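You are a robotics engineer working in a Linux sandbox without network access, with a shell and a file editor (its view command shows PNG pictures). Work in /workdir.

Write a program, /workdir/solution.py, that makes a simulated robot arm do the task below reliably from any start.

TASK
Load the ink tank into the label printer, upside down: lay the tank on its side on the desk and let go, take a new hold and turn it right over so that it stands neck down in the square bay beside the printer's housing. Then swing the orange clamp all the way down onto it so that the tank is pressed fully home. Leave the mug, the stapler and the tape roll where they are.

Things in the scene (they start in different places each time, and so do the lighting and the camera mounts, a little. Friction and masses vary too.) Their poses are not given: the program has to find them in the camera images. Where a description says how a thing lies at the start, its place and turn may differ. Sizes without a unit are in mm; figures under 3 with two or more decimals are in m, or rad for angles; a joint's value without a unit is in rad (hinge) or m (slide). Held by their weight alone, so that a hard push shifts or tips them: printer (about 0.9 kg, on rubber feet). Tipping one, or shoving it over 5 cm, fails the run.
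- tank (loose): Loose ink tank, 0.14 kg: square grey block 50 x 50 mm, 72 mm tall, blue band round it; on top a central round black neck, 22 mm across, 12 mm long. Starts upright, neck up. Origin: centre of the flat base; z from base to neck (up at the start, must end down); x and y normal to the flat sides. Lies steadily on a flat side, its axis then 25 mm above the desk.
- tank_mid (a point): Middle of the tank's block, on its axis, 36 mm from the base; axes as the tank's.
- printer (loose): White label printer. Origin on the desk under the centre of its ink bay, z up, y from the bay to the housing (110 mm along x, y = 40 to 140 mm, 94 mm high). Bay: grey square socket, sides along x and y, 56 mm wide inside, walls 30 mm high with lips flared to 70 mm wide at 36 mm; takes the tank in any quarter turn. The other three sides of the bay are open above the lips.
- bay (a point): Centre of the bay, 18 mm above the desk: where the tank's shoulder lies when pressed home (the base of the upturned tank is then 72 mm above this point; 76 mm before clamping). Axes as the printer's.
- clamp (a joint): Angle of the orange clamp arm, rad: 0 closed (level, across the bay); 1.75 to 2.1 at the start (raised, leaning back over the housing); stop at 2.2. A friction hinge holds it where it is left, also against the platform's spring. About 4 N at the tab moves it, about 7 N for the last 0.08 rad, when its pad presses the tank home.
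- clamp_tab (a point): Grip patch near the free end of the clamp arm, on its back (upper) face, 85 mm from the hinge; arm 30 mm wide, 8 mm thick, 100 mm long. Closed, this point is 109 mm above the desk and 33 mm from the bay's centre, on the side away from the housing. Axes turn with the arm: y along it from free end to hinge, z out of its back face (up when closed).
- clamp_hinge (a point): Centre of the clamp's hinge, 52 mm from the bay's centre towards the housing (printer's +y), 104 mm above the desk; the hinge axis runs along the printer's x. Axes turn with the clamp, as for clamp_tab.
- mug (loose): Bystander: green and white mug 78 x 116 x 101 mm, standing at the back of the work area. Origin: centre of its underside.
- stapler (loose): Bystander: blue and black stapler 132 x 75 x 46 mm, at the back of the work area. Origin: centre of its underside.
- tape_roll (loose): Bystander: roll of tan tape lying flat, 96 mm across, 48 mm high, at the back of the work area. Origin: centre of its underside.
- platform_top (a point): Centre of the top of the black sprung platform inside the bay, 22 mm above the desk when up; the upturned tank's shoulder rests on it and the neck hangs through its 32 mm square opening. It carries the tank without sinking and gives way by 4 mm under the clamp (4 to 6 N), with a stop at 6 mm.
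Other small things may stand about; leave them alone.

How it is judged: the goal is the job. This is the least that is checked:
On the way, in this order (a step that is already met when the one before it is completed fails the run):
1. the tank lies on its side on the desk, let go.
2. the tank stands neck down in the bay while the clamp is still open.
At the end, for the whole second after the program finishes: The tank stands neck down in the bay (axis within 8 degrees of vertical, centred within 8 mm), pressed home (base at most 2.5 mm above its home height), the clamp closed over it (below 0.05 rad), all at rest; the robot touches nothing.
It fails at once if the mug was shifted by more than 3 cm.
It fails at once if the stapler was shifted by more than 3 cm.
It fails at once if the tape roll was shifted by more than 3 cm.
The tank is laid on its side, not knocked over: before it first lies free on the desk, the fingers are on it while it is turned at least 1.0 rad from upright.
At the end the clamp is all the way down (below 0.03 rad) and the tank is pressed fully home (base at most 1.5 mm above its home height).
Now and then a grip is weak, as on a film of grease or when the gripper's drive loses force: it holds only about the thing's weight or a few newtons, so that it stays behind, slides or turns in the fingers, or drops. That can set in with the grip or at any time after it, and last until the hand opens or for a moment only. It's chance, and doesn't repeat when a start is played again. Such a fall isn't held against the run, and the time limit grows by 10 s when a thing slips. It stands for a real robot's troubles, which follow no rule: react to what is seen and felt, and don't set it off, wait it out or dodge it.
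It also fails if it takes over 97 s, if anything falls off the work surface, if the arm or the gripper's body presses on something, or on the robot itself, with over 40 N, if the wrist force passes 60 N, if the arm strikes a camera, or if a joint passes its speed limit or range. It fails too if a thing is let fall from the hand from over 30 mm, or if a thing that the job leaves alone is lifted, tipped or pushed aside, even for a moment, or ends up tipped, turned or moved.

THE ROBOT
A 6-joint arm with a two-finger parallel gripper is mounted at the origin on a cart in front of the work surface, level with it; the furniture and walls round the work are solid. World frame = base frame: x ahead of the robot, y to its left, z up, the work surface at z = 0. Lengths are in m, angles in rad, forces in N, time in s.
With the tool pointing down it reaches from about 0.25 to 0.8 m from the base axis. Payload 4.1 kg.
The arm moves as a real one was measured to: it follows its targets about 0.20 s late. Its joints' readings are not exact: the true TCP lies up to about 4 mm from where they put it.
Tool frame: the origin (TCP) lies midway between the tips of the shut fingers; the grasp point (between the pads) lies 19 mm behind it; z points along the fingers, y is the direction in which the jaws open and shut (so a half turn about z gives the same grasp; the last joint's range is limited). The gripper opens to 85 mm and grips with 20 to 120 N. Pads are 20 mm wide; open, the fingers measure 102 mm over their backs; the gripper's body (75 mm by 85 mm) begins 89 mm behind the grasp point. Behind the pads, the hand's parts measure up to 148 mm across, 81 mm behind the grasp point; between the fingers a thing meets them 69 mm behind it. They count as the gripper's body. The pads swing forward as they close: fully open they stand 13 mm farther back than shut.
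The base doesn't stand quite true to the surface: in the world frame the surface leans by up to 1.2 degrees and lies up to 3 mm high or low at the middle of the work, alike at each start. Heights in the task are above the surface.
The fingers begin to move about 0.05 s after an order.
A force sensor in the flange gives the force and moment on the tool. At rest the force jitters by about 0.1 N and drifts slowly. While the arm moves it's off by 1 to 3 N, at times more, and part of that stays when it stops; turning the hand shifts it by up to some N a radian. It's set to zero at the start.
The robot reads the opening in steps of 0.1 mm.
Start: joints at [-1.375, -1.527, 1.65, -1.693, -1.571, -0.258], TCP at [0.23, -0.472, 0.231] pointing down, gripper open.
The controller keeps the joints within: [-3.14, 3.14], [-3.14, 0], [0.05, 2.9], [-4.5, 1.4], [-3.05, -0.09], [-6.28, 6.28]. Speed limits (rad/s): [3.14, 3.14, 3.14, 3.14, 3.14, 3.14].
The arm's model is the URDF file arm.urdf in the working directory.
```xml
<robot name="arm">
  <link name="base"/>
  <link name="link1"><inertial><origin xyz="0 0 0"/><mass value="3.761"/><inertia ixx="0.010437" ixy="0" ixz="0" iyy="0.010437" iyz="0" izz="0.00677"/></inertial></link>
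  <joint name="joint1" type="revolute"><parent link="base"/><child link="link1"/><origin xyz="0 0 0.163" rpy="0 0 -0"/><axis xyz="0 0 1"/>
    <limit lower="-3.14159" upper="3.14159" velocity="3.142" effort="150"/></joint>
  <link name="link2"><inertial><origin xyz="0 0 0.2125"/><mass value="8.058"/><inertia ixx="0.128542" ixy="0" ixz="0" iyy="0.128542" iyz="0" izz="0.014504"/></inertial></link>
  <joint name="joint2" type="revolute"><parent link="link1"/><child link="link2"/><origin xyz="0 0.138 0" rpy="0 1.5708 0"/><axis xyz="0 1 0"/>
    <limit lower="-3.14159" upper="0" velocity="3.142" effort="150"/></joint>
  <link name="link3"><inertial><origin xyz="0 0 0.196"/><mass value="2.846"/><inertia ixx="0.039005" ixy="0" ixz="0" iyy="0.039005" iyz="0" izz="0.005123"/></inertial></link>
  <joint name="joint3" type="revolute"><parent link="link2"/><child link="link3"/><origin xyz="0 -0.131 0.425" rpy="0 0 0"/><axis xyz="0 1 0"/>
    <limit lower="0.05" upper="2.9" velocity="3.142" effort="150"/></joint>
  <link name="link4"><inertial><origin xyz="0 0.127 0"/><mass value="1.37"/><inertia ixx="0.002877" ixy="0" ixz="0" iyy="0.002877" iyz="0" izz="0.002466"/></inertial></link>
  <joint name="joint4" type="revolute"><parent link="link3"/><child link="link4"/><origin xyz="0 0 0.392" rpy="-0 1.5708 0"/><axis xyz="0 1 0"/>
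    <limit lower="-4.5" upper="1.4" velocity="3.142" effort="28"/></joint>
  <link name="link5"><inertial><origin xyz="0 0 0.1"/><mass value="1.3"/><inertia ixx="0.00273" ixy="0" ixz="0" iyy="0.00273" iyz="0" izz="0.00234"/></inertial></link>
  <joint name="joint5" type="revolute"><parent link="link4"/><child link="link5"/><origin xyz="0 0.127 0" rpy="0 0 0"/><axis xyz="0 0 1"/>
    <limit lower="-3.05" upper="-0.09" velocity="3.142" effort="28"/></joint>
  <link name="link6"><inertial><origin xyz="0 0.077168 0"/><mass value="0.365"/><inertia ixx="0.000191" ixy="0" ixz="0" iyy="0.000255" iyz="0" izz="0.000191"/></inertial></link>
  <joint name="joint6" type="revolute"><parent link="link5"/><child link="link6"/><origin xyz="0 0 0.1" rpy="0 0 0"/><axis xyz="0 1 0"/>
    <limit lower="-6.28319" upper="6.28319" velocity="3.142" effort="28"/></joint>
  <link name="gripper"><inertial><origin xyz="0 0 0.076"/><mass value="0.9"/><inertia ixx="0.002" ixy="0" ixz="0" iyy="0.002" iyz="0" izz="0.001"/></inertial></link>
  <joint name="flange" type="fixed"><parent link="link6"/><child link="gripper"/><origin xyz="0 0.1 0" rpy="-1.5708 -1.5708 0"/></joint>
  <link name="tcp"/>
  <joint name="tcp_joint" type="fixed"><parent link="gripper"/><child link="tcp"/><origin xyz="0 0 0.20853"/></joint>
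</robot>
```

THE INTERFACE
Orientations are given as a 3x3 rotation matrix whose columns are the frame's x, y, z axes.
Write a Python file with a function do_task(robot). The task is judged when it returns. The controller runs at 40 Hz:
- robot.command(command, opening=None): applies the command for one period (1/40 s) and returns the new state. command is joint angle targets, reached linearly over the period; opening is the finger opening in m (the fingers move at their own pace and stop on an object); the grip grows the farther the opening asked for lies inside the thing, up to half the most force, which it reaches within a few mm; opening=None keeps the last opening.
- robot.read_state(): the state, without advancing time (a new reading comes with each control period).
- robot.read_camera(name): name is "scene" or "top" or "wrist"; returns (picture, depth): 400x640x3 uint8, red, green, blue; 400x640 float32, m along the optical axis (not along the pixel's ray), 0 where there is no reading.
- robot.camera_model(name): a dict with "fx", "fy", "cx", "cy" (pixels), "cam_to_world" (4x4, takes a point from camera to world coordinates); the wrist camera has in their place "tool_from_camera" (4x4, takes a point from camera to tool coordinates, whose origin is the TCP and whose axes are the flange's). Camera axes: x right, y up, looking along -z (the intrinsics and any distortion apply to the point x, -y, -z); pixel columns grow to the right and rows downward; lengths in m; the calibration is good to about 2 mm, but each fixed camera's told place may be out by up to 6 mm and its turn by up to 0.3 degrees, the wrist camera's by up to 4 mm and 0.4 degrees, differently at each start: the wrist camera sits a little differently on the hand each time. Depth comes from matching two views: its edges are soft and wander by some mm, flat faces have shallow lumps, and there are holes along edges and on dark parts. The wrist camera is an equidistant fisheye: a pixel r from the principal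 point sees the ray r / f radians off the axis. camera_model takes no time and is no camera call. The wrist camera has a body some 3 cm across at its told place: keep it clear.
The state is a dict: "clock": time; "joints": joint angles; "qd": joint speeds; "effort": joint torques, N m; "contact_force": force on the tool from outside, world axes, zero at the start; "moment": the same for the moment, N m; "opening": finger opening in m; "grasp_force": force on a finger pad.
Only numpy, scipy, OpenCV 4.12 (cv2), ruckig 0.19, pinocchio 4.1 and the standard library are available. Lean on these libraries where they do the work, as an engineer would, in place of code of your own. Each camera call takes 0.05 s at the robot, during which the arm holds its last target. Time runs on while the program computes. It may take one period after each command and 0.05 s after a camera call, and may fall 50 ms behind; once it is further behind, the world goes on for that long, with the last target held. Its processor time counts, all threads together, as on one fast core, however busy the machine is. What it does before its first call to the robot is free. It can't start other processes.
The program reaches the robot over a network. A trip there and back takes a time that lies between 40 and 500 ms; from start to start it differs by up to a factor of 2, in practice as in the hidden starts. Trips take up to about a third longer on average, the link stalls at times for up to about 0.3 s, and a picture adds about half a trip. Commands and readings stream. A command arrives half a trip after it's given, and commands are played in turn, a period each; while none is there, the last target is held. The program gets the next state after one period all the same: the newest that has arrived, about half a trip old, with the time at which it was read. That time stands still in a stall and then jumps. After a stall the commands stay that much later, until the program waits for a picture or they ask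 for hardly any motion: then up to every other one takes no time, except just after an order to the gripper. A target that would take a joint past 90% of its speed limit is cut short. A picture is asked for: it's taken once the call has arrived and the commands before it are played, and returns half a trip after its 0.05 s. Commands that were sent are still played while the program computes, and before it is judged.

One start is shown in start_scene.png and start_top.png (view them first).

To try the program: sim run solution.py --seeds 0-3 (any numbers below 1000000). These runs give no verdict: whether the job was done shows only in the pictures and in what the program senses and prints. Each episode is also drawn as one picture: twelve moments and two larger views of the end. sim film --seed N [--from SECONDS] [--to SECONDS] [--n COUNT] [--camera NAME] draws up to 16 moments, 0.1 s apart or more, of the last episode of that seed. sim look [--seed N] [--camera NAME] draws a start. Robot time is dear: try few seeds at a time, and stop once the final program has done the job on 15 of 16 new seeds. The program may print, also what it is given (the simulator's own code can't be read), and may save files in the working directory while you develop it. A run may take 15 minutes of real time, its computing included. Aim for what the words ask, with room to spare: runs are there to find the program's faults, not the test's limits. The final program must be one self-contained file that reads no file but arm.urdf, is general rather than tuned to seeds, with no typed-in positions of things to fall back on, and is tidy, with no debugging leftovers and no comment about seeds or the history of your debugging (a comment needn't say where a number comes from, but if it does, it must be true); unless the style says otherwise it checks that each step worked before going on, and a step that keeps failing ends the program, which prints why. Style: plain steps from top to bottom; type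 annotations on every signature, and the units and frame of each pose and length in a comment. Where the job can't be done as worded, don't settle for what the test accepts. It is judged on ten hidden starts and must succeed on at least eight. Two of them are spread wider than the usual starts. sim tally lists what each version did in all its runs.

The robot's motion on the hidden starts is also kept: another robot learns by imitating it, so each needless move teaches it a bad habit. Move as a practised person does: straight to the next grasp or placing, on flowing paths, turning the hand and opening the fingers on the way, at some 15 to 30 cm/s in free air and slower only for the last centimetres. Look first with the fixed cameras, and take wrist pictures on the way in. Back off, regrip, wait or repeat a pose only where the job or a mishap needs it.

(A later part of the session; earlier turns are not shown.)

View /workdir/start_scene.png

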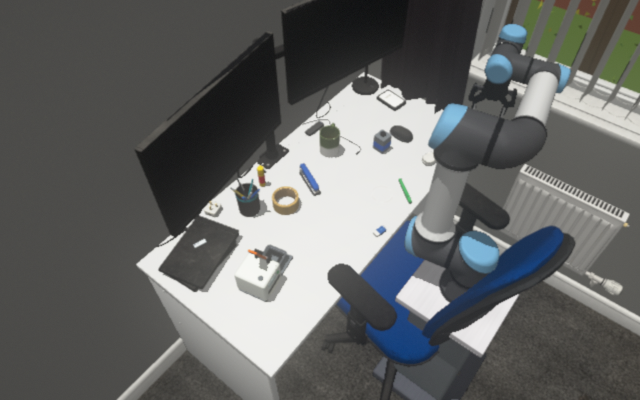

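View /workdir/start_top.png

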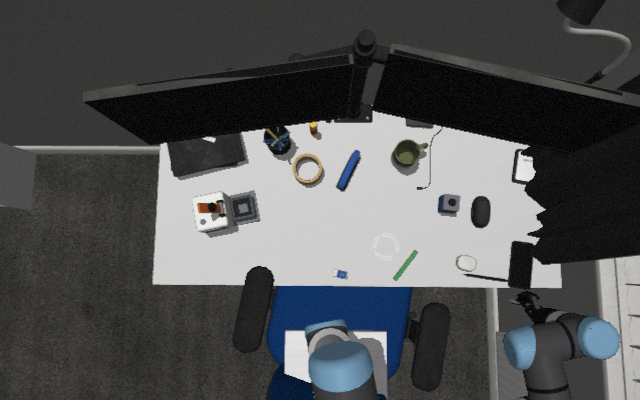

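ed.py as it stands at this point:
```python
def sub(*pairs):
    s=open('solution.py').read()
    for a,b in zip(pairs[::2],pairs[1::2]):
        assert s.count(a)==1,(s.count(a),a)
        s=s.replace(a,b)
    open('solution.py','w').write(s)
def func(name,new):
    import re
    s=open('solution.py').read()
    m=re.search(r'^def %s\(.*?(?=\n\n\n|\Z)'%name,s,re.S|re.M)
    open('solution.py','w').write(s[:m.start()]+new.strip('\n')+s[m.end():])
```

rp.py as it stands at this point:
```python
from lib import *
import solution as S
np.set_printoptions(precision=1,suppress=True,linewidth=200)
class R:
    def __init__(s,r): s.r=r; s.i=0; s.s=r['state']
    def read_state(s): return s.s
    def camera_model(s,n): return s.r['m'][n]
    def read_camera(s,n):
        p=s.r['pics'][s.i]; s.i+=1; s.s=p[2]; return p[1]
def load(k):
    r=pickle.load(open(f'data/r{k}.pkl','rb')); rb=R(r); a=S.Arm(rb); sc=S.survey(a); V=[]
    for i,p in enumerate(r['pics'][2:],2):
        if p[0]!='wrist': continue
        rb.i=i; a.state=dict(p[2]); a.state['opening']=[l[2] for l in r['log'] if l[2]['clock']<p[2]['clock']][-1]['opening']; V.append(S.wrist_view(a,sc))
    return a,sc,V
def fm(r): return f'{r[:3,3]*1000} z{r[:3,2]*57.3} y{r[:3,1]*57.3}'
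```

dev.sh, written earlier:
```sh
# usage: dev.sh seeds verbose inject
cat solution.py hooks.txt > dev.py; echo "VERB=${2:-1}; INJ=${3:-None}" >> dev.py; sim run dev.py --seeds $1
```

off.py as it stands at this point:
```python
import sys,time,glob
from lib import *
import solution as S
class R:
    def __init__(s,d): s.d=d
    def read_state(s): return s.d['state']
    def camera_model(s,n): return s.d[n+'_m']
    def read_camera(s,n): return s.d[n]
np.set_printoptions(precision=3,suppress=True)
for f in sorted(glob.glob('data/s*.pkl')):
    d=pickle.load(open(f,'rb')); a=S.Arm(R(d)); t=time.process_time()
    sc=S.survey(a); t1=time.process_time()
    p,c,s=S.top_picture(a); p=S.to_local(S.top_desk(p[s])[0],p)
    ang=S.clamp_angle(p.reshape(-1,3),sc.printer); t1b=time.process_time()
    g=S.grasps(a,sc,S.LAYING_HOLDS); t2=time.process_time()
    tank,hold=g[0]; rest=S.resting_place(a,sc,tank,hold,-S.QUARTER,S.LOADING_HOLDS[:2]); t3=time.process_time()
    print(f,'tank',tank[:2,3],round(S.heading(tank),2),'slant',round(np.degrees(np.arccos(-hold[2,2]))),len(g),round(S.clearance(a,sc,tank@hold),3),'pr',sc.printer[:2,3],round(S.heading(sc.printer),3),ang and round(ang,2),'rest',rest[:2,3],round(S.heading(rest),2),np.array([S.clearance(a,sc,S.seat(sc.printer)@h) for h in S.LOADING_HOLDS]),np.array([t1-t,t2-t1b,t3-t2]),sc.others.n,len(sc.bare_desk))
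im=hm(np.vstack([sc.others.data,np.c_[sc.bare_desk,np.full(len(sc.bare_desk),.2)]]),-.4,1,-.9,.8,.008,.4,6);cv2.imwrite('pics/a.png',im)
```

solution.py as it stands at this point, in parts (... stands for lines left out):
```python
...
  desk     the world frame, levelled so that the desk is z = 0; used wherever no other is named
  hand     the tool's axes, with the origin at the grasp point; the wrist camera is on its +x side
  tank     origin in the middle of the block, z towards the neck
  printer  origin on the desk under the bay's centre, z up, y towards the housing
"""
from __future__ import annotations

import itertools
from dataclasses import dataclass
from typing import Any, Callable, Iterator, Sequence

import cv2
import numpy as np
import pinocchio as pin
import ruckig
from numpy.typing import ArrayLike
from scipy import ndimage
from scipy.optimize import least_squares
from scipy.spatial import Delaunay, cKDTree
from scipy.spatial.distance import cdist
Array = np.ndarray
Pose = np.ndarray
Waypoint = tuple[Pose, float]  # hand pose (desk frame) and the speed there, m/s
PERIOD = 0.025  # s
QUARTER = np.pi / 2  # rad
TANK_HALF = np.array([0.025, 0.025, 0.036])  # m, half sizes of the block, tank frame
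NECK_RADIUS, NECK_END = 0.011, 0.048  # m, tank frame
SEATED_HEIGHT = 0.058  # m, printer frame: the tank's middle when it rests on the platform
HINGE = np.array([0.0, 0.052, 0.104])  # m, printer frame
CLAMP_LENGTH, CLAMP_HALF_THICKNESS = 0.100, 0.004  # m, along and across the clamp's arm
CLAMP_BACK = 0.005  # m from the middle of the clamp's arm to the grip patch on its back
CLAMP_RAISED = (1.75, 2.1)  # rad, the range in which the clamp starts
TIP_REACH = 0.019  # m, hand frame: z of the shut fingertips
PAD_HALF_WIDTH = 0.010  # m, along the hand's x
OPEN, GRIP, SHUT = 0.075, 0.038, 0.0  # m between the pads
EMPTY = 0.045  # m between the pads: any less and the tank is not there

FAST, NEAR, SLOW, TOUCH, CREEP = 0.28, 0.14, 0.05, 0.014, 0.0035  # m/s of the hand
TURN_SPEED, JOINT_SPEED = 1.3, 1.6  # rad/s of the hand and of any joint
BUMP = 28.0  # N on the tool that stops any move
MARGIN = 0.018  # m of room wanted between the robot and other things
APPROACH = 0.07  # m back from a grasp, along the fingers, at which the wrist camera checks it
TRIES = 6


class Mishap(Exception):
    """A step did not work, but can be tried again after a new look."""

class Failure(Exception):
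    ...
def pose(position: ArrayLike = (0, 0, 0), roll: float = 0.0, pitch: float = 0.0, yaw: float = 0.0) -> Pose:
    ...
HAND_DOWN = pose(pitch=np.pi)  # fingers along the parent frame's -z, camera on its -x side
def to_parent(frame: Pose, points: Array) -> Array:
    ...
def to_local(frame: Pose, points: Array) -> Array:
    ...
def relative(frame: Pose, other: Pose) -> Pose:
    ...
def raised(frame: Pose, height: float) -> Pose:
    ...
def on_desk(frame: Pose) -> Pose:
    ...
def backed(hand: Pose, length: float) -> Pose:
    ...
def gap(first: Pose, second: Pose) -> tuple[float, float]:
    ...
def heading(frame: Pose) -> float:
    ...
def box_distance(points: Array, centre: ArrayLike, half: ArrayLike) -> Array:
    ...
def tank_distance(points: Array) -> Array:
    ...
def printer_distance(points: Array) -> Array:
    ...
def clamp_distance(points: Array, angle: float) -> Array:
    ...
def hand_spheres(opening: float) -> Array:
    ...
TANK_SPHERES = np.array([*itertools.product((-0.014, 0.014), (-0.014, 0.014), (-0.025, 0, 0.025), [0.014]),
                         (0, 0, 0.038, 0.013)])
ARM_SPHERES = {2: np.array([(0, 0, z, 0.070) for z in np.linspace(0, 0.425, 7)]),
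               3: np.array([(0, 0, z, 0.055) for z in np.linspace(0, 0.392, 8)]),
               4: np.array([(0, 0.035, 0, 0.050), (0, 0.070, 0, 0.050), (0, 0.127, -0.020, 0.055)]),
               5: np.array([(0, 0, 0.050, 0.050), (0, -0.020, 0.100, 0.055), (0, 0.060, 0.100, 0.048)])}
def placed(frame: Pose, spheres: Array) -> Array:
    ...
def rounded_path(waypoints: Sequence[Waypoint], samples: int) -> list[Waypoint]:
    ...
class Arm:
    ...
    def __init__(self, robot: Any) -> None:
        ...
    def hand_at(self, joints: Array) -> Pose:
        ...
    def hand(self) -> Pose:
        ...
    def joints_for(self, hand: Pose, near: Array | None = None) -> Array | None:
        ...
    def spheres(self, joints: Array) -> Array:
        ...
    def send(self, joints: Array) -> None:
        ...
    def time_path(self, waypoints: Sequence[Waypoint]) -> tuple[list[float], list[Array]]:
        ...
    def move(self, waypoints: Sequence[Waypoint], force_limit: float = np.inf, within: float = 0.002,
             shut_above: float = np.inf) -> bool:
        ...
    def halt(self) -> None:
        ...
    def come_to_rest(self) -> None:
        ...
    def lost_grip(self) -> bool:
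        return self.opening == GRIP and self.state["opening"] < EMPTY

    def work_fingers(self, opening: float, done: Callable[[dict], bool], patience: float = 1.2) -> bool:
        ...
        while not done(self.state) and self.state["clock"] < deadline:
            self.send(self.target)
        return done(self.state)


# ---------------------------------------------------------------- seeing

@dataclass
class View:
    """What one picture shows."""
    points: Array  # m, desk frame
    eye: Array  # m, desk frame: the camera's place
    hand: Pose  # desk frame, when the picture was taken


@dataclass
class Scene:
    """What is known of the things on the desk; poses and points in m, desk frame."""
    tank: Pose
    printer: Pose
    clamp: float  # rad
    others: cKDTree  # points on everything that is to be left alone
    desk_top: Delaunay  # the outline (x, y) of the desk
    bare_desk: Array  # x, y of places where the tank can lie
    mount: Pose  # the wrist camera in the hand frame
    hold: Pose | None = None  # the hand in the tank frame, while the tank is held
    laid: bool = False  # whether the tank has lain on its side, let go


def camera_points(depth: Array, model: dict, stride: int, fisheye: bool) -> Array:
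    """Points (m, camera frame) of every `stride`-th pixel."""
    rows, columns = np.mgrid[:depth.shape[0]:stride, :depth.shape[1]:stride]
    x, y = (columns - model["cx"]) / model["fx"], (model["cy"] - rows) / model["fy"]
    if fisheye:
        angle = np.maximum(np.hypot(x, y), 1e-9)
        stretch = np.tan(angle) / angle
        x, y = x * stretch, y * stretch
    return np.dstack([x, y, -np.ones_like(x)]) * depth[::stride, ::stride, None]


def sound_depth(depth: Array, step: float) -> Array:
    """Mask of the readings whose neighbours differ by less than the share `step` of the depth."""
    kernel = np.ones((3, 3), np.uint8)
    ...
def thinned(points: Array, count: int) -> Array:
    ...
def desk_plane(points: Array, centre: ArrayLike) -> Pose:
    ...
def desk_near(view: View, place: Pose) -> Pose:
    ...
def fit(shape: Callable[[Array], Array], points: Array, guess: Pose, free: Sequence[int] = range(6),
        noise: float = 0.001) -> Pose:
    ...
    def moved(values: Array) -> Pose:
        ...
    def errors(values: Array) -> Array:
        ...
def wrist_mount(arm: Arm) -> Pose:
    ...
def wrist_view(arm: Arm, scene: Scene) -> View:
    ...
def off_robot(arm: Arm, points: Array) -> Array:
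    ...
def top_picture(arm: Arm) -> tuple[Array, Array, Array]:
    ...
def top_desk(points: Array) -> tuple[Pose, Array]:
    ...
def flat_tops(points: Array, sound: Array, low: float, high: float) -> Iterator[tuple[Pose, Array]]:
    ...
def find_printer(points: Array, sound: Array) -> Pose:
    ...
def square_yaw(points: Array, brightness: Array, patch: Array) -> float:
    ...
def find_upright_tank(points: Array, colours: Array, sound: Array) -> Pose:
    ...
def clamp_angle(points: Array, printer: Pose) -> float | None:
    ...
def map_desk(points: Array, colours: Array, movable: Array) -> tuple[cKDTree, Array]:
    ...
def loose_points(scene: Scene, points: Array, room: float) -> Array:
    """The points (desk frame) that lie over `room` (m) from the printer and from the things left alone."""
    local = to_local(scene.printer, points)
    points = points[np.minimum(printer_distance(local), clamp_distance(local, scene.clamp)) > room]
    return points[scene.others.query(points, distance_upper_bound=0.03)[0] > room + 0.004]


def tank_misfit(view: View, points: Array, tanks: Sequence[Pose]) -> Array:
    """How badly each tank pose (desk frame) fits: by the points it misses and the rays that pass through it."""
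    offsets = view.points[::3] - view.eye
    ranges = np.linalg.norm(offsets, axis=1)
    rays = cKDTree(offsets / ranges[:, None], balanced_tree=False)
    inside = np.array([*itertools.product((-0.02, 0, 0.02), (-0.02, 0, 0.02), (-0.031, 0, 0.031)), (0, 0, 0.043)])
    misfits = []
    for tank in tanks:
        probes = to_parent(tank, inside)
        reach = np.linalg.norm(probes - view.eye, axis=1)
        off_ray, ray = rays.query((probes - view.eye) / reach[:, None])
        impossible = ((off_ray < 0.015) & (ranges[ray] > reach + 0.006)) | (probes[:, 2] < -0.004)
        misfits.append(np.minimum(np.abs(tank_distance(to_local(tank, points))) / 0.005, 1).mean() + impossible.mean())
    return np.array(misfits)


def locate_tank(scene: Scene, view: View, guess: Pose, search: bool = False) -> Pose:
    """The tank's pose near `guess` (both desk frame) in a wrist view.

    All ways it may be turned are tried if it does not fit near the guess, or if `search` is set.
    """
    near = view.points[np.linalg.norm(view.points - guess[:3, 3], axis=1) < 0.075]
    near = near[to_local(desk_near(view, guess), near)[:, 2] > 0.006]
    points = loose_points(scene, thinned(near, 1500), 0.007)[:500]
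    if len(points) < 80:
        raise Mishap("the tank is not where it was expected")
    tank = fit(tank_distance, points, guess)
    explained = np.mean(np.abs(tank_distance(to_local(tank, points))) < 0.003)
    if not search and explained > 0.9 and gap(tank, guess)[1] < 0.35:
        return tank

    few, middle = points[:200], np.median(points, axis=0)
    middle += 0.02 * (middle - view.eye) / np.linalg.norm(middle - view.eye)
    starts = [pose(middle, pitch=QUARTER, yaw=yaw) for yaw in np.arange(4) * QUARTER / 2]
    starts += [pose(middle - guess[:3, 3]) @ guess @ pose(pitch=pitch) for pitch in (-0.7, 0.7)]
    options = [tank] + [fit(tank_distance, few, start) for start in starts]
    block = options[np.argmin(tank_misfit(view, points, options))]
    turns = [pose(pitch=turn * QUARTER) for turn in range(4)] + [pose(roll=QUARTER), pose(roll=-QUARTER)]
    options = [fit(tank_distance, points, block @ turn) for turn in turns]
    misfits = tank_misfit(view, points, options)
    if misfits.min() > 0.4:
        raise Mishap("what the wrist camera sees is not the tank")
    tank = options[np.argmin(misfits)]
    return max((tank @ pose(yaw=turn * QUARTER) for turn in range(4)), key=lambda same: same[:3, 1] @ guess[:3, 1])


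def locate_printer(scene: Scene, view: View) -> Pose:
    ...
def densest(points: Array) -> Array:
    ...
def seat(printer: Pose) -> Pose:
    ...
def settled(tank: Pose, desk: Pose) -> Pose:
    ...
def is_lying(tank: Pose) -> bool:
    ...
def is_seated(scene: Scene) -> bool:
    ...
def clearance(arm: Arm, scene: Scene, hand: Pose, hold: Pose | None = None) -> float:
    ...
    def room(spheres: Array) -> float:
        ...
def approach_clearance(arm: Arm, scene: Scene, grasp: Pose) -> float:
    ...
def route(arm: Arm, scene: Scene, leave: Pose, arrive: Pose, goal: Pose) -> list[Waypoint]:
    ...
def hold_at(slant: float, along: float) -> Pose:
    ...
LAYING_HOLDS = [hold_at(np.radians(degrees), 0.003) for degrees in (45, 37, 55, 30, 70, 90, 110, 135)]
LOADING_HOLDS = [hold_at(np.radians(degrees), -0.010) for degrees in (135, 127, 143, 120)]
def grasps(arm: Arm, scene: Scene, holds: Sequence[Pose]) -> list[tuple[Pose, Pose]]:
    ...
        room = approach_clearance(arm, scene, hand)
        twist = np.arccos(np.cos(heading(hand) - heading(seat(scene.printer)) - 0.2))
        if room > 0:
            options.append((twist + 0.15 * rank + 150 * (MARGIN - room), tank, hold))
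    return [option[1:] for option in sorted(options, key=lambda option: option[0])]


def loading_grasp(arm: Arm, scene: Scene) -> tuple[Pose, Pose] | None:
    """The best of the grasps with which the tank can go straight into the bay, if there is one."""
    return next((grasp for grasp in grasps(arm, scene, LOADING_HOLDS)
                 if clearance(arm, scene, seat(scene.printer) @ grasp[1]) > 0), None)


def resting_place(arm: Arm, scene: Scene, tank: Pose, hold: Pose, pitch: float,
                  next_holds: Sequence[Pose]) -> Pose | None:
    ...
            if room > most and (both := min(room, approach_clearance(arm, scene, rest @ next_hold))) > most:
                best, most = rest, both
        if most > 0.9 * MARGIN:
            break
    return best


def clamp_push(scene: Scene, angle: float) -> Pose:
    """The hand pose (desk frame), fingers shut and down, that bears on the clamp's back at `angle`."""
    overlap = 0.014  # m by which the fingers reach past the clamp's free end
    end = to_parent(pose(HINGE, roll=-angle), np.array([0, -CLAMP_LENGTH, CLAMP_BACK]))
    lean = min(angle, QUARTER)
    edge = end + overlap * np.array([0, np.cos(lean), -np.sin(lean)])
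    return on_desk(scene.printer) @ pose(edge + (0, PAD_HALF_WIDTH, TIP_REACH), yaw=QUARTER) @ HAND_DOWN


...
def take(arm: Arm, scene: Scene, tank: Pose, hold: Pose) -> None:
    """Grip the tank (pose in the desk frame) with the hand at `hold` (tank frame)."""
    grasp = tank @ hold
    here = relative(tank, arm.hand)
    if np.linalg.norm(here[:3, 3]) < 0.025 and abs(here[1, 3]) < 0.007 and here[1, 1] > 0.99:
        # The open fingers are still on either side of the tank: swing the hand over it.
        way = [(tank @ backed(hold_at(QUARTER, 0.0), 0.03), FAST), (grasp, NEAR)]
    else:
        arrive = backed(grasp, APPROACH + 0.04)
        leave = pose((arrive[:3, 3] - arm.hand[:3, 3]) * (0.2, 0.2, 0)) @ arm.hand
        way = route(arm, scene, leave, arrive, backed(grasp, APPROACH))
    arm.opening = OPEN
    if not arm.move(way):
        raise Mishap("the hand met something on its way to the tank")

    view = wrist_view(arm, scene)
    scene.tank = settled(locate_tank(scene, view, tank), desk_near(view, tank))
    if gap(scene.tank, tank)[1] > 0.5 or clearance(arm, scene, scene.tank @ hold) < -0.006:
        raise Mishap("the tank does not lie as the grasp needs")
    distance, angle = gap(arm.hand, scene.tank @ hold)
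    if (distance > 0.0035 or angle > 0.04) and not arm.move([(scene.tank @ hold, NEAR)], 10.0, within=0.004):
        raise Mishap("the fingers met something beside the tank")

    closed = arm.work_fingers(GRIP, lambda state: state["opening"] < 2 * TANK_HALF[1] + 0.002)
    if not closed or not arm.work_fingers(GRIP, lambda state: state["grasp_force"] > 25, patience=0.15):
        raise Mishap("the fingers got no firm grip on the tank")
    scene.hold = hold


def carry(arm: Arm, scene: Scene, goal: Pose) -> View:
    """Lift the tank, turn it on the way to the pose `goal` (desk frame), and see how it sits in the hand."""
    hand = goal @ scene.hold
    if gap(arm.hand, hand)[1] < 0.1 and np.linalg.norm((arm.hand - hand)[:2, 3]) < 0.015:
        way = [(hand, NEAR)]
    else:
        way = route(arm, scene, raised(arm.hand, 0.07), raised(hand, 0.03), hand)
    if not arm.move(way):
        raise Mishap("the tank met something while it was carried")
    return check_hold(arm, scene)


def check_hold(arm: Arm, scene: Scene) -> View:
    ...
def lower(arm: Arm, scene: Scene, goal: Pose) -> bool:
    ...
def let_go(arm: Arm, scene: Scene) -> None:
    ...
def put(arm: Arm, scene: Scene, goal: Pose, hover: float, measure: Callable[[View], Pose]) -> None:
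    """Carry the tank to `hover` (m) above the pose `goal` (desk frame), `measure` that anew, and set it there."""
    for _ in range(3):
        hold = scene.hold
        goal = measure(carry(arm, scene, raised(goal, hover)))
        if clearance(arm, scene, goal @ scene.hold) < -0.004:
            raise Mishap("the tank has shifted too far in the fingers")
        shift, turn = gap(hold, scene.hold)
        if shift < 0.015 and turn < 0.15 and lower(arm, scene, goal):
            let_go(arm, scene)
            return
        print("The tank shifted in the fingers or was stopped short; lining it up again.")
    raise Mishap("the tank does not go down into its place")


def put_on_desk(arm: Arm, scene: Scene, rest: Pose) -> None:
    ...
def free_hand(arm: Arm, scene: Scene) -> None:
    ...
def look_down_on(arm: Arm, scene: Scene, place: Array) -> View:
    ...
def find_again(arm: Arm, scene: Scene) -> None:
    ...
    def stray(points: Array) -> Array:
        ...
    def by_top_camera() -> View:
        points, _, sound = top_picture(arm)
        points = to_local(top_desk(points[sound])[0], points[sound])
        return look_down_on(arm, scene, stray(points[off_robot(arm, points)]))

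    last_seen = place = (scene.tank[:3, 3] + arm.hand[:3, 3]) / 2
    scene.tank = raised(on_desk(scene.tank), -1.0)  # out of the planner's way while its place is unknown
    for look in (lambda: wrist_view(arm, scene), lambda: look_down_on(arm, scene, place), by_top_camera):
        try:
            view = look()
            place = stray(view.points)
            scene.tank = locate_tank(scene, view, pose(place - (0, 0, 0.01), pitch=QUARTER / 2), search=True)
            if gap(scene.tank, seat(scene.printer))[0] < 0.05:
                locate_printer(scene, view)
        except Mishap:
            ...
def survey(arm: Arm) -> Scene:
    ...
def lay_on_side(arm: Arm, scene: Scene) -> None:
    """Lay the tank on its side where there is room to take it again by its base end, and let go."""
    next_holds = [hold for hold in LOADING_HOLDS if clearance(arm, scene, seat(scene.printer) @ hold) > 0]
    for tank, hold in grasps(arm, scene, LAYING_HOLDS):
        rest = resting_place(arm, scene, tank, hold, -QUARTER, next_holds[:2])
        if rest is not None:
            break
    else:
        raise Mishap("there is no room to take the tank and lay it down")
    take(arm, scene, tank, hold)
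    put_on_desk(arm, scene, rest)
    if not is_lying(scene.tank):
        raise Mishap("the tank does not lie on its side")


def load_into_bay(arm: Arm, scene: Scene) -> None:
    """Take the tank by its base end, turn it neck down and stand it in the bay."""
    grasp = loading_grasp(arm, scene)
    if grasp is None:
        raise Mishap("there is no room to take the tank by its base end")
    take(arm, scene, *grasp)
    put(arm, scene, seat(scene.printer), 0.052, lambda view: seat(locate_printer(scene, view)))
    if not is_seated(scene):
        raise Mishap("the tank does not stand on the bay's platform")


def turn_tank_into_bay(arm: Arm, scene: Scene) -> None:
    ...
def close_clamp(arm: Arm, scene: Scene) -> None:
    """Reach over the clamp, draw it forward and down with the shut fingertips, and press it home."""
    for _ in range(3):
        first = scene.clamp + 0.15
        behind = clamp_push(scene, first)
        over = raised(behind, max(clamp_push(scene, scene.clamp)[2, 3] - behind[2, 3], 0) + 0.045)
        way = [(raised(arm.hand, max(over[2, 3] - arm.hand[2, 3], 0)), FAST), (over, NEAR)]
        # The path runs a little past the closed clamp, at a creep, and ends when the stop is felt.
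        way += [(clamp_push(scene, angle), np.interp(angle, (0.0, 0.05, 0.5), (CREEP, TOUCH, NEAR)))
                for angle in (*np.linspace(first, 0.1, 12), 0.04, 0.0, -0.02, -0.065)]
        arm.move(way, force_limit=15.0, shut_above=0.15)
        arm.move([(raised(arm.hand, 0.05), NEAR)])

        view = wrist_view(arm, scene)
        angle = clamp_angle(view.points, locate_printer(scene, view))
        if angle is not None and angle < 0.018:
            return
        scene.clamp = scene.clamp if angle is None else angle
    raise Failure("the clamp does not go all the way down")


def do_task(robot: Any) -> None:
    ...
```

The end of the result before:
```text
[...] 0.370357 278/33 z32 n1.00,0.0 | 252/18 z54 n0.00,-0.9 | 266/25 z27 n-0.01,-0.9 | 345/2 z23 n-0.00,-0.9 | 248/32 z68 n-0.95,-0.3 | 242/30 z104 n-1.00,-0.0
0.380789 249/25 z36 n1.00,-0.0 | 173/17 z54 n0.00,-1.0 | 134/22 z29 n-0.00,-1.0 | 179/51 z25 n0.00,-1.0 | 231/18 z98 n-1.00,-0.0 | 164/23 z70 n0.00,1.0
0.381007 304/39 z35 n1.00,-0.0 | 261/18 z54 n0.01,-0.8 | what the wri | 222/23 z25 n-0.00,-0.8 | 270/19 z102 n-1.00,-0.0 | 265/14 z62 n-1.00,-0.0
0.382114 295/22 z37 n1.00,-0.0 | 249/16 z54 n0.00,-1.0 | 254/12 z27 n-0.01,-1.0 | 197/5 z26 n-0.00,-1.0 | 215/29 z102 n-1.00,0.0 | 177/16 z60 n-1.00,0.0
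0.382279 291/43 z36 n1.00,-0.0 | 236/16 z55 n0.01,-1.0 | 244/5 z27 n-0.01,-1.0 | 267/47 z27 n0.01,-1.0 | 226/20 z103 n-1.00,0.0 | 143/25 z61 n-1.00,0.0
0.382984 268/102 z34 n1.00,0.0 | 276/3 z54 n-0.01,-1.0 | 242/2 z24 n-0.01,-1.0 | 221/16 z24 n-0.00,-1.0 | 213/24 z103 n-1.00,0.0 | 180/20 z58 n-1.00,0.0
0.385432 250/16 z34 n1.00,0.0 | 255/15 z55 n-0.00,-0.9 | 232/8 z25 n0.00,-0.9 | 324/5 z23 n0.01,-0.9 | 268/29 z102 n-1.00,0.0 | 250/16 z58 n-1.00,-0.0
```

```bash
cd /workdir; export OMP_NUM_THREADS=1; python3 - <<'E'
from ed import *
s=open('solution.py').read().replace("tank_misfit(view, ","tank_misfit(scene, view, ").replace("def tank_misfit(view","def tank_misfit(scene: Scene, view");open('solution.py','w').write(s)
sub('''        impossible = ((off_ray < 0.015) & (ranges[ray] > reach + 0.006)) | (probes[:, 2] < -0.004)
''','''        impossible = (off_ray < 0.015) & (ranges[ray] > reach + 0.006)
        impossible |= (probes[:, 2] < -0.004) | (printer_distance(to_local(scene.printer, probes)) < 0)
''',
"by the points it misses and the rays that pass through it.","it should meet the points and fill no space seen empty.",
'''            scene.tank = locate_tank(scene, view, pose(place - (0, 0, 0.01), pitch=QUARTER / 2), search=True)
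            if gap(scene.tank, seat(scene.printer))[0] < 0.05:
                locate_printer(scene, view)
''','''            if np.linalg.norm(place[:2] - scene.printer[:2, 3]) < 0.035:
                scene.tank = locate_tank(scene, view, seat(scene.printer))
                locate_printer(scene, view)
            else:
                scene.tank = locate_tank(scene, view, pose(place - (0, 0, 0.01), pitch=QUARTER / 2), search=True)
''')
E
sed -i "s/,'check_hold','take')/,'check_hold')/; s/ close_clamp find_again'/ close_clamp'/; s/^    wrap('let_go'/    wrap('find_again',lambda a,s:fm(s.tank))\n&/" hooks.txt
r(){ sh dev.sh $1 0 "$2" | grep -v -e '^1 run' -e '0.1-0.1'; }; r 10 "(1,0.42,0.45,0.056)"; r 22 "(1,1.6,0.17,0.054)"; r 45 "(2,2.1,0.25,0.056)"; r 12 "(2,1.8,0.2,0.054)"; r 27 "(1,1.2,0.2,0.054)"; r 48 "(2,1.45,0.2,0.054)";r 15 "(2,0.9,0.5,0.0502)"
```

```text
seed 10: ran (28.69 s, 0.97 s of it while the program computed)
  peaks (forces smoothed over 0.04 s; joint_speed as a share of its limit): {'wrist_N': 21.8, 'joint_speed': 0.51}
  printed:
    Mishap at 6.0 s: the tank slipped out of the fingers.
    6.3-6.5 find_again  [ 404.6 -255.4   34.9] z[-0.3  0.3 57.3] y[ 0.4 57.3 -0.3] cpu0.12
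    12.0-12.2 check_hold  [ 3.7 -0.   2.6] z[-40.4  -0.  -40.7] y[ 0.1 57.3 -0.1] cpu0.02
    12.2-13.6 lower True  dF[0.2 1.2 0.1]
    19.1-19.3 check_hold  [  3.7  -0.1 -10.6] z[-40.7  -0.1  40.3] y[-0.1 57.3  0.1] cpu0.02
    19.3-20.8 lower True  dF[-0.3  0.   3.9]
    27.3-27.3 clamp_angle 0.006151135484932957  cpu0.00
    The tank is loaded and clamped.
    key 0.369969
seed 10 drawn, picture: /workdir/pics/film_66_10.png
seed 22: ran (22.24 s, 0.53 s of it while the program computed)
  peaks (forces smoothed over 0.04 s; joint_speed as a share of its limit): {'wrist_N': 21.0, 'joint_speed': 0.51}
  printed:
    Mishap at 7.0 s: the tank slipped out of the fingers.
    7.4-7.6 find_again  [ 610.1 -129.2   25.5] z[ 40.9 -40.2  -0.1] y[40.2 40.9  0.5] cpu0.16
    13.4-13.5 check_hold  [  3.6   0.1 -10.1] z[-40.5   0.1  40.5] y[-0.  57.3 -0.2] cpu0.02
    13.5-15.0 lower True  dF[-1.2 -0.6  4.5]
    20.9-20.9 clamp_angle 0.005402449406910988  cpu0.00
    The tank is loaded and clamped.
    key 0.383326
seed 22 drawn, picture: /workdir/pics/film_67_22.png
seed 45: ran (21.61 s, 0.53 s of it while the program computed)
  peaks (forces smoothed over 0.04 s; joint_speed as a share of its limit): {'wrist_N': 19.62, 'joint_speed': 0.51}
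  printed:
    7.0-7.2 check_hold  [4.6 0.  2.5] z[-40.5  -0.4 -40.5] y[-1.  57.3  0.4] cpu0.02
    7.2-8.5 lower True  dF[-1.6 -1.1  7.6]
    13.7-13.9 check_hold  [ 11.9  -5.7 -59.7] z[-40.3  -1.6  40.7] y[-2.3 57.3  0.1] cpu0.13
    The tank shifted in the fingers or was stopped short; lining it up again.
    Mishap at 14.5 s: the tank slipped out of the fingers.
    14.8-14.9 find_again  [503.1  99.2  60.4] z[  0.2   0.2 -57.3] y[-56.4 -10.2  -0.2] cpu0.06
    20.2-20.2 clamp_angle 0.0031513209740578474  cpu0.00
    The tank is loaded and clamped.
    key 0.370357
seed 45 drawn, picture: /workdir/pics/film_68_45.png
seed 12: ran (32.17 s, 1.71 s of it while the program computed)
  peaks (forces smoothed over 0.04 s; joint_speed as a share of its limit): {'wrist_N': 26.86, 'joint_speed': 0.51}
  printed:
    6.9-7.1 check_hold  [ 4.6 -0.5  2.6] z[-40.5   0.  -40.5] y[ 0.  57.3  0. ] cpu0.02
    7.1-8.4 lower True  dF[-0.6  0.1  1. ]
    Mishap at 14.0 s: the tank slipped out of the fingers.
    14.3-14.5 find_again  [391.8 244.4  66.8] z[ -3.  -22.6 -52.6] y[-56.6   8.9  -0.6] cpu0.22
    Mishap at 16.2 s: what the wrist camera sees is not the tank.
    16.2-18.1 find_again  [392.2 244.3  68.6] z[ -4.3 -22.7 -52.4] y[-56.6   8.8   0.9] dF[ 0.2 -2.  -1.7]
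    22.6-22.8 check_hold  [  4.3  -0.5 -10.2] z[-40.4   0.2  40.6] y[ 0.  57.3 -0.3] cpu0.16
    22.8-24.5 lower True  dF[-0.4 -0.6  4.2]
    30.8-30.8 clamp_angle 0.004201555076168935  cpu0.00
    The tank is loaded and clamped.
    key 0.361948
seed 12 drawn, picture: /workdir/pics/film_69_12.png
seed 27: ran (29.57 s, 0.65 s of it while the program computed)
  peaks (forces smoothed over 0.04 s; joint_speed as a share of its limit): {'wrist_N': 22.51, 'joint_speed': 0.51}
  printed:
    0.2-0.2 clamp_angle 2.1030487910955644  cpu0.00
    Mishap at 6.5 s: the tank slipped out of the fingers.
    6.8-7.1 find_again  [ 497.6 -326.5   23.1] z[-55.4 -14.8  -0.1] y[-14.8  55.4   0.1] cpu0.17
    13.3-13.5 check_hold  [4.1 0.4 3.5] z[-40.4  -0.5 -40.6] y[-0.5 57.3 -0.3] cpu0.02
    13.5-14.8 lower True  dF[ 0.3  0.5 -1.1]
    20.4-20.6 check_hold  [  4.1  -0.7 -10.4] z[-45.9   0.4  34.3] y[ 0.  57.3 -0.6] cpu0.02
    20.6-22.0 lower True  dF[-0.8 -0.   0.6]
    28.1-28.1 clamp_angle -0.003249449977375099  cpu0.00
    The tank is loaded and clamped.
    key 0.369325
seed 27 drawn, picture: /workdir/pics/film_70_27.png
seed 48: ran (20.45 s, 1.59 s of it while the program computed)
  peaks (forces smoothed over 0.04 s; joint_speed as a share of its limit): {'wrist_N': 6.25, 'joint_speed': 0.49}
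  printed:
    7.8-8.0 check_hold  [ 3.7 -0.   3. ] z[-28.4  -0.2 -49.7] y[-0.2 57.3 -0.2] cpu0.02
    8.0-9.4 lower True  dF[-0.7 -0.7  5.1]
    Mishap at 14.9 s: the tank slipped out of the fingers.
    15.2-17.0 find_again  [523.9 -93.1  23.8] z[-13.1  55.8  -0.1] y[55.8 13.1 -0.2] dF[-0.2 -0.1 -2.8]
    Mishap at 17.0 s: there is no free way for the arm.
    17.0-17.4 find_again  [524.  -93.2  23.9] z[-13.3  55.7  -0.5] y[55.7 13.3 -0.2] cpu0.17
    Mishap at 17.4 s: there is no free way for the arm.
    17.4-17.9 find_again  [524.2 -93.   23.8] z[-13.4  55.7  -0.3] y[55.7 13.4 -0.3] cpu0.18
    Mishap at 17.9 s: there is no free way for the arm.
    17.9-18.4 find_again  [523.9 -93.2  23.9] z[-13.6  55.7  -0.2] y[55.7 13.6 -0.5] cpu0.18
    Mishap at 18.4 s: there is no free way for the arm.
    18.4-18.8 find_again  [524.1 -92.9  23.9] z[-13.6  55.7  -0.4] y[55.7 13.6 -0.7] cpu0.17
    Mishap at 18.8 s: there is no free way for the arm.
    Stopped: the tank is not in the bay after 6 tries.
    key 0.373718
seed 48 drawn, picture: /workdir/pics/film_71_48.png
seed 15: ran (27.66 s, 0.78 s of it while the program computed)
  peaks (forces smoothed over 0.04 s; joint_speed as a share of its limit): {'wrist_N': 25.21, 'joint_speed': 0.5}
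  printed:
    6.4-6.6 check_hold  [4.6 0.  2.6] z[-28.3  -1.  -49.8] y[-2.1 57.3  0.1] cpu0.02
    6.6-8.0 lower True  dF[-1.6  0.2  6.4]
    Mishap at 12.1 s: the tank slipped out of the fingers.
    12.1-12.3 check_hold  [ 71.4  22.  -21.6] z[-55.2   0.2  15.4] y[ 1.1 57.2  3.2] cpu0.15
    Mishap at 12.9 s: the tank slipped out of the fingers.
    13.2-13.3 find_again  [457.8  24.4  27.6] z[-31.4 -47.9  -0.5] y[-47.9  31.4  -0.1] cpu0.16
    18.2-18.4 check_hold  [  3.8  -0.2 -10.5] z[-45.8  -0.3  34.4] y[ 0.1 57.3  0.7] cpu0.02
    18.4-19.9 lower True  dF[-1.4  0.5  4.5]
    26.2-26.2 clamp_angle 0.003264571704394127  cpu0.00
    The tank is loaded and clamped.
    key 0.360911
seed 15 drawn, picture: /workdir/pics/film_72_15.png
```

```bash
cd /workdir; export OMP_NUM_THREADS=1; python3 - <<'E'
from ed import *
func('route','''
def way_clearance(arm: Arm, scene: Scene, way: Sequence[Waypoint]) -> float:
    """The least clearance (m) on the path from here through the waypoints."""
    start, least = arm.hand, MARGIN
    for hand, _ in rounded_path([(start, FAST), *way], 10)[1:-1]:
        under_way = gap(start, hand)[0] > 0.04
        least = min(least, clearance(arm, scene, hand, scene.hold if under_way else None))
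        if scene.hold is None:
            gripper = placed(relative(scene.tank, hand), hand_spheres(OPEN))
            least = min(least, (tank_distance(gripper[:, :3]) - gripper[:, 3]).min() + (0.008 if under_way else MARGIN))
        if least < -MARGIN:
            break
    return least


def route(arm: Arm, scene: Scene, leave: Pose, arrive: Pose, goal: Pose) -> list[Waypoint]:
    """A way to `goal` past two hand poses (all desk frame).

    As far as obstacles demand, the two are raised and the hand is held upright between them.
    """
    wanted = min(clearance(arm, scene, arm.hand), clearance(arm, scene, goal)) - 0.004
    upright = [pose(0.75 * near[:3, 3] + 0.25 * far[:3, 3], yaw=heading(near)) @ HAND_DOWN
               for near, far in ((leave, arrive), (arrive, leave))]
    options = []
    for height, between in itertools.product((0.0, 0.03, 0.06, 0.1, 0.15), ([], upright)):
        way = [(raised(hand, height), FAST) for hand in (leave, *between, arrive)] + [(goal, NEAR)]
        least = way_clearance(arm, scene, way)
        if least >= wanted:
            return way
        options.append((least, way))
    least, way = max(options, key=lambda option: round(option[0], 3))
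    if least < 0:
        raise Mishap("there is no free way for the arm")
    return way


def way_to_grasp(arm: Arm, scene: Scene, tank: Pose, hold: Pose) -> list[Waypoint]:
    """The way to where the wrist camera checks a grasp of `tank` (desk frame) at `hold` (tank frame)."""
    grasp, here = tank @ hold, relative(tank, arm.hand)
    if np.linalg.norm(here[:3, 3]) < 0.035 and abs(here[1, 3]) < 0.007 and here[1, 1] > 0.99:
        # The open fingers are still on either side of the tank: swing the hand over it.
        halfway = pin.SE3.Interpolate(pin.SE3(arm.hand), pin.SE3(grasp), 0.5).homogeneous
        return [(backed(halfway, 0.02 * gap(arm.hand, grasp)[1]), FAST), (grasp, NEAR)]
    arrive = backed(grasp, APPROACH + 0.04)
    step = arrive[:3, 3] - arm.hand[:3, 3]
    leave = raised(arm.hand, step[2]) if step[2] > 0 else pose(step * (0.2, 0.2, 0.1)) @ arm.hand
    return route(arm, scene, leave, arrive, backed(grasp, APPROACH))
''')
func('grasps','''
@dataclass
class Grasp:
    """One way to take the tank."""
    tank: Pose  # desk frame, with x on the hand's side
    hold: Pose  # the hand in the tank frame
    way: list[Waypoint]


def grasps(arm: Arm, scene: Scene, holds: Sequence[Pose], least_room: float) -> Iterator[Grasp]:
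    """The grasps with one of the holds (tank frame) that have over `least_room` (m), best first."""
    options = []
    for turn, (rank, hold) in itertools.product(range(4), enumerate(holds)):
        tank = scene.tank @ pose(yaw=turn * QUARTER)
        hand = tank @ hold
        from_above = hand[2, 2] < -0.45 and abs(hand[2, 1]) < 0.72
        if from_above and (room := approach_clearance(arm, scene, hand)) > least_room:
            twist = np.arccos(np.cos(heading(hand) - heading(seat(scene.printer)) - 0.2))
            options.append(((room < 0, twist + 0.15 * rank + 150 * (MARGIN - room)), tank, hold))
    for _, tank, hold in sorted(options, key=lambda option: option[0]):
        with contextlib.suppress(Mishap):
            yield Grasp(tank, hold, way_to_grasp(arm, scene, tank, hold))
''')
func('loading_grasp','''
def loading_holds(arm: Arm, scene: Scene) -> list[Pose]:
    """The holds (tank frame) that leave the hand about the most room at the bay."""
    rooms = [clearance(arm, scene, seat(scene.printer) @ hold) for hold in LOADING_HOLDS]
    if max(rooms) < TIGHT:
        raise Failure("there is no room for the hand at the bay")
    return [hold for hold, room in zip(LOADING_HOLDS, rooms) if room >= max(max(rooms) - 0.005, TIGHT)]


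def loading_grasp(arm: Arm, scene: Scene) -> Grasp | None:
    """The best of the grasps with which the tank can go straight into the bay, if there is one."""
    return next(grasps(arm, scene, loading_holds(arm, scene), 0.0), None)
''')
func('clamp_push','''
def clamp_push(scene: Scene, angle: float, lean: float) -> Pose:
    """The hand pose (desk frame) whose shut fingers bear on the clamp's back at `angle`.

    The hand points down, but for a sideways `lean` (rad) along the hinge.
    """
    overlap = 0.014  # m by which the fingers reach past the clamp's free end
    half_thickness = 0.007  # m, of the shut fingertips along the hand's y
    end = to_parent(pose(HINGE, roll=-angle), np.array([0, -CLAMP_LENGTH, CLAMP_BACK]))
    inwards = min(angle, QUARTER)
    edge = end + overlap * np.array([0, np.cos(inwards), -np.sin(inwards)])
    tips = pose(edge + (0, PAD_HALF_WIDTH, half_thickness * abs(np.sin(lean))), roll=lean, yaw=QUARTER)
    return backed(on_desk(scene.printer) @ tips @ HAND_DOWN, TIP_REACH)
''')
s=open('solution.py').read()
a=s.index("def take("); b=s.index("    arm.opening = OPEN\n    if not arm.move(way):")
s=s[:a]+'''def take(arm: Arm, scene: Scene, grasp: Grasp) -> None:
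    """Go to the tank, correct the grasp by a wrist picture, and grip."""
    tank, hold = grasp.tank, grasp.hold
'''+s[b:].replace("arm.move(way)","arm.move(grasp.way)",1)
open('solution.py','w').write(s)
sub("import itertools","import contextlib\nimport itertools",
"APPROACH = 0.07","TIGHT = -0.005  # m: the least room put up with; the robot's spheres and the depth both overstate sizes\nAPPROACH = 0.07",
'''    next_holds = [hold for hold in LOADING_HOLDS if clearance(arm, scene, seat(scene.printer) @ hold) > 0]
    for tank, hold in grasps(arm, scene, LAYING_HOLDS):
        rest = resting_place(arm, scene, tank, hold, -QUARTER, next_holds[:2])''','''    for grasp in grasps(arm, scene, LAYING_HOLDS, TIGHT):
        rest = resting_place(arm, scene, grasp.tank, grasp.hold, -QUARTER, loading_holds(arm, scene)[:2])''',
"take(arm, scene, tank, hold)\n","take(arm, scene, grasp)\n","take(arm, scene, *grasp)","take(arm, scene, grasp)",
"scene.tank @ hold) < -0.006","scene.tank @ hold) < 2 * TIGHT","goal @ scene.hold) < -0.004","goal @ scene.hold) < 2 * TIGHT",
'self.state["opening"] < EMPTY','self.state["opening"] < EMPTY and self.state["grasp_force"] < 5',
'''        behind = clamp_push(scene, first)
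        over = raised(behind, max(clamp_push(scene, scene.clamp)[2, 3] - behind[2, 3], 0) + 0.045)
''','''        height = max(clamp_push(scene, scene.clamp, 0)[2, 3] - clamp_push(scene, first, 0)[2, 3], 0) + 0.045  # m
        overs = {lean: raised(clamp_push(scene, first, lean), height) for lean in (0.0, -0.15, 0.15, -0.3, 0.3)}
        lean, over = max(overs.items(), key=lambda option: min(clearance(arm, scene, option[1]), MARGIN / 2))
''',"way += [(clamp_push(scene, angle),","way += [(clamp_push(scene, angle, lean),")
E
cat > t8.py <<'E'
# plan every surveyed start end to end, kinematically
from rp import *
import glob
class G:
    def __init__(s,d): s.d=d
    def read_state(s): return s.d['state']
    def camera_model(s,n): return s.d[n+'_m']
    def read_camera(s,n): return s.d[n]
for f in sorted(glob.glob('data/s*.pkl')):
    a=S.Arm(G(pickle.load(open(f,'rb')))); sc=S.survey(a); o=[]
    def go(w):
        c=S.way_clearance(a,sc,w); t,j=a.time_path(w); a.target=j[-1]; o.append('%.1fs/%d/n%d/z%d'%(t[-1],c*1000,len(w),w[-2][0][2,3]*1000))
    def jump(h): a.target=a.joints_for(h,a.target)
    g=next(S.grasps(a,sc,S.LAYING_HOLDS,S.TIGHT)); rest=S.resting_place(a,sc,g.tank,g.hold,-S.QUARTER,S.loading_holds(a,sc)[:2])
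    for goal in (rest,S.seat(sc.printer)):
        go(g.way); jump(g.tank@g.hold); sc.hold=g.hold; h=S.raised(goal,.048)@g.hold
        go(S.route(a,sc,S.raised(a.hand,.07),S.raised(h,.03),h)); jump(goal@g.hold); sc.hold=None; sc.tank=goal
        if goal is rest: g=S.loading_grasp(a,sc)
    print(f[5:-4],*o,round(1000*S.clearance(a,sc,S.raised(S.clamp_push(sc,sc.clamp+.15,0),.05))))
E
python3 t8.py; r(){ sh dev.sh $1 0 "$2" | grep -v -e '^1 run' -e '0.1-0.1'; }; r 48 "(2,1.45,0.2,0.054)"
```

```text
s0 1.5s/18/n3/z116 1.6s/18/n3/z107 1.3s/18/n2/z63 1.6s/18/n3/z146 18
s1 2.2s/18/n3/z134 1.3s/18/n3/z107 1.3s/18/n2/z65 1.3s/18/n3/z146 18
s10 1.4s/18/n3/z134 1.4s/18/n3/z107 1.3s/18/n2/z65 1.4s/18/n3/z146 18
s11 1.4s/18/n3/z116 1.5s/18/n3/z107 1.2s/18/n2/z63 1.5s/18/n3/z146 18
s12 1.6s/18/n3/z116 1.6s/18/n3/z107 1.1s/18/n2/z59 1.4s/18/n3/z146 18
s13 1.8s/18/n3/z116 1.4s/18/n3/z107 1.1s/18/n2/z59 1.4s/18/n3/z146 18
s14 2.0s/18/n3/z134 1.4s/18/n3/z107 1.3s/18/n2/z65 1.3s/18/n3/z146 18
s15 1.5s/18/n3/z134 1.4s/18/n3/z107 1.3s/18/n2/z65 1.4s/18/n3/z146 18
s16 2.3s/16/n3/z134 1.3s/18/n3/z107 1.3s/18/n2/z65 1.3s/18/n3/z146 18
s17 1.6s/18/n3/z116 1.4s/18/n3/z107 1.2s/18/n2/z63 1.5s/18/n3/z146 18
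s18 1.9s/18/n3/z116 1.4s/18/n3/z107 1.1s/18/n2/z59 1.4s/18/n3/z146 18
s19 2.0s/18/n3/z116 1.3s/18/n3/z107 1.1s/18/n2/z59 1.4s/18/n3/z146 18
s2 1.7s/18/n3/z126 1.4s/18/n3/z107 1.3s/18/n2/z66 1.4s/18/n3/z146 18
s20 1.7s/18/n3/z116 1.5s/18/n3/z107 1.2s/18/n2/z63 1.4s/18/n3/z146 18
s21 1.8s/18/n3/z116 1.4s/18/n3/z107 1.1s/18/n2/z59 1.4s/18/n3/z146 18
s22 2.1s/18/n3/z116 1.6s/11/n3/z107 1.3s/18/n2/z63 1.5s/18/n3/z146 18
s23 1.4s/18/n3/z116 1.4s/18/n3/z107 1.2s/18/n2/z63 1.4s/18/n3/z146 18
s24 1.6s/18/n3/z116 1.5s/18/n3/z107 1.3s/18/n2/z63 1.7s/18/n3/z146 18
s25 1.3s/18/n3/z126 1.7s/18/n3/z107 1.2s/18/n2/z62 1.4s/18/n3/z146 18
s26 2.1s/18/n3/z116 1.4s/18/n3/z107 1.1s/18/n2/z59 1.4s/18/n3/z146 18
s27 1.6s/18/n3/z116 1.6s/11/n3/z107 1.2s/18/n2/z63 1.5s/18/n3/z146 18
s28 2.2s/18/n3/z116 1.4s/18/n3/z107 1.1s/18/n2/z59 1.5s/18/n3/z146 18
s29 1.6s/18/n3/z116 1.7s/18/n3/z107 1.2s/18/n2/z63 1.4s/18/n3/z146 18
s3 1.7s/18/n3/z116 1.5s/18/n3/z107 1.1s/18/n2/z59 1.3s/18/n3/z146 18
s30 1.5s/18/n3/z126 1.4s/18/n3/z107 1.2s/18/n2/z62 1.3s/18/n3/z146 18
s31 1.7s/18/n3/z116 1.6s/18/n3/z107 1.2s/18/n2/z63 1.4s/18/n3/z146 18
s32 2.4s/18/n3/z116 1.4s/18/n3/z107 1.1s/18/n2/z59 1.4s/18/n3/z146 18
s33 2.1s/18/n3/z126 1.4s/18/n3/z107 1.2s/18/n2/z62 1.4s/18/n3/z146 18
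s34 1.8s/18/n3/z116 1.4s/18/n3/z107 1.1s/18/n2/z59 1.3s/18/n3/z146 18
s35 1.6s/18/n3/z116 1.7s/18/n3/z107 1.1s/18/n2/z59 1.3s/18/n3/z146 18
s36 2.2s/18/n3/z116 1.3s/18/n3/z107 1.1s/18/n2/z59 1.4s/18/n3/z146 18
s37 1.6s/18/n3/z116 1.7s/18/n3/z107 1.2s/18/n2/z63 1.4s/18/n3/z146 18
s38 2.0s/18/n3/z116 1.4s/18/n3/z107 1.1s/18/n2/z59 1.3s/18/n3/z146 18
s39 1.5s/18/n3/z116 1.7s/18/n3/z107 1.1s/18/n2/z59 1.4s/18/n3/z146 18
s4 2.0s/18/n3/z116 1.5s/18/n3/z107 1.1s/18/n2/z59 1.4s/18/n3/z146 18
s40 1.6s/18/n3/z116 1.4s/18/n3/z107 1.1s/18/n2/z59 1.4s/18/n3/z146 18
s41 1.4s/18/n3/z126 1.6s/18/n3/z107 1.3s/18/n2/z66 1.5s/18/n3/z146 18
s42 1.6s/18/n3/z116 1.6s/18/n3/z107 1.3s/18/n2/z63 1.5s/18/n3/z146 18
s43 1.7s/18/n3/z126 1.4s/18/n3/z107 1.2s/18/n2/z62 1.3s/18/n3/z146 18
s44 1.8s/18/n3/z116 1.5s/18/n3/z107 1.1s/18/n2/z59 1.4s/18/n3/z146 18
s45 2.0s/18/n3/z116 1.6s/18/n3/z107 1.1s/18/n2/z59 1.4s/18/n3/z146 18
s46 1.7s/18/n3/z116 1.4s/18/n3/z107 1.1s/18/n2/z59 1.3s/18/n3/z146 18
s47 2.1s/18/n3/z116 1.4s/18/n3/z107 1.1s/18/n2/z59 1.4s/18/n3/z146 18
s48 2.2s/18/n3/z134 1.5s/18/n3/z107 1.3s/18/n2/z65 1.3s/18/n3/z146 18
s49 1.9s/18/n3/z116 1.4s/18/n3/z107 1.2s/18/n2/z63 1.4s/18/n3/z146 18
s5 1.7s/18/n3/z116 1.8s/18/n3/z107 1.2s/18/n2/z63 1.6s/18/n3/z146 18
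s6 1.6s/18/n3/z116 1.4s/18/n3/z107 1.2s/18/n2/z63 1.4s/18/n3/z146 18
s7 1.5s/18/n3/z116 1.4s/18/n3/z107 1.2s/18/n2/z63 1.4s/18/n3/z146 18
seed 48: ran (39.65 s, 0.66 s of it while the program computed)
  peaks (forces smoothed over 0.04 s; joint_speed as a share of its limit): {'wrist_N': 23.41, 'joint_speed': 0.51}
  printed:
    7.7-7.9 check_hold  [ 3.9 -0.3  3.1] z[-28.5   0.  -49.7] y[ 0.4 57.3 -0.2] cpu0.03
    7.9-9.4 lower True  dF[-1.1  0.4  0.4]
    Mishap at 14.8 s: the tank slipped out of the fingers.
    15.1-16.9 find_again  [ 547.2 -114.2   23.7] z[-48.6  30.3   0.1] y[30.3 48.6 -0.4] dF[ 0.2 -0.9 -2.7]
    23.3-23.5 check_hold  [ 3.1 -0.1  3.9] z[-40.6  -0.2 -40.4] y[-0.4 57.3  0.2] cpu0.02
    23.5-24.9 lower True  dF[-1.2  0.   1.3]
    30.4-30.6 check_hold  [  3.8  -0.  -10.6] z[-45.9  -0.2  34.4] y[ 0.1 57.3  0.5] cpu0.02
    30.6-32.1 lower True  dF[-0.7 -1.   4. ]
    38.2-38.2 clamp_angle 0.0029059564137883798  cpu0.00
    The tank is loaded and clamped.
    key 0.373718
seed 48 drawn, picture: /workdir/pics/film_73_48.png
```

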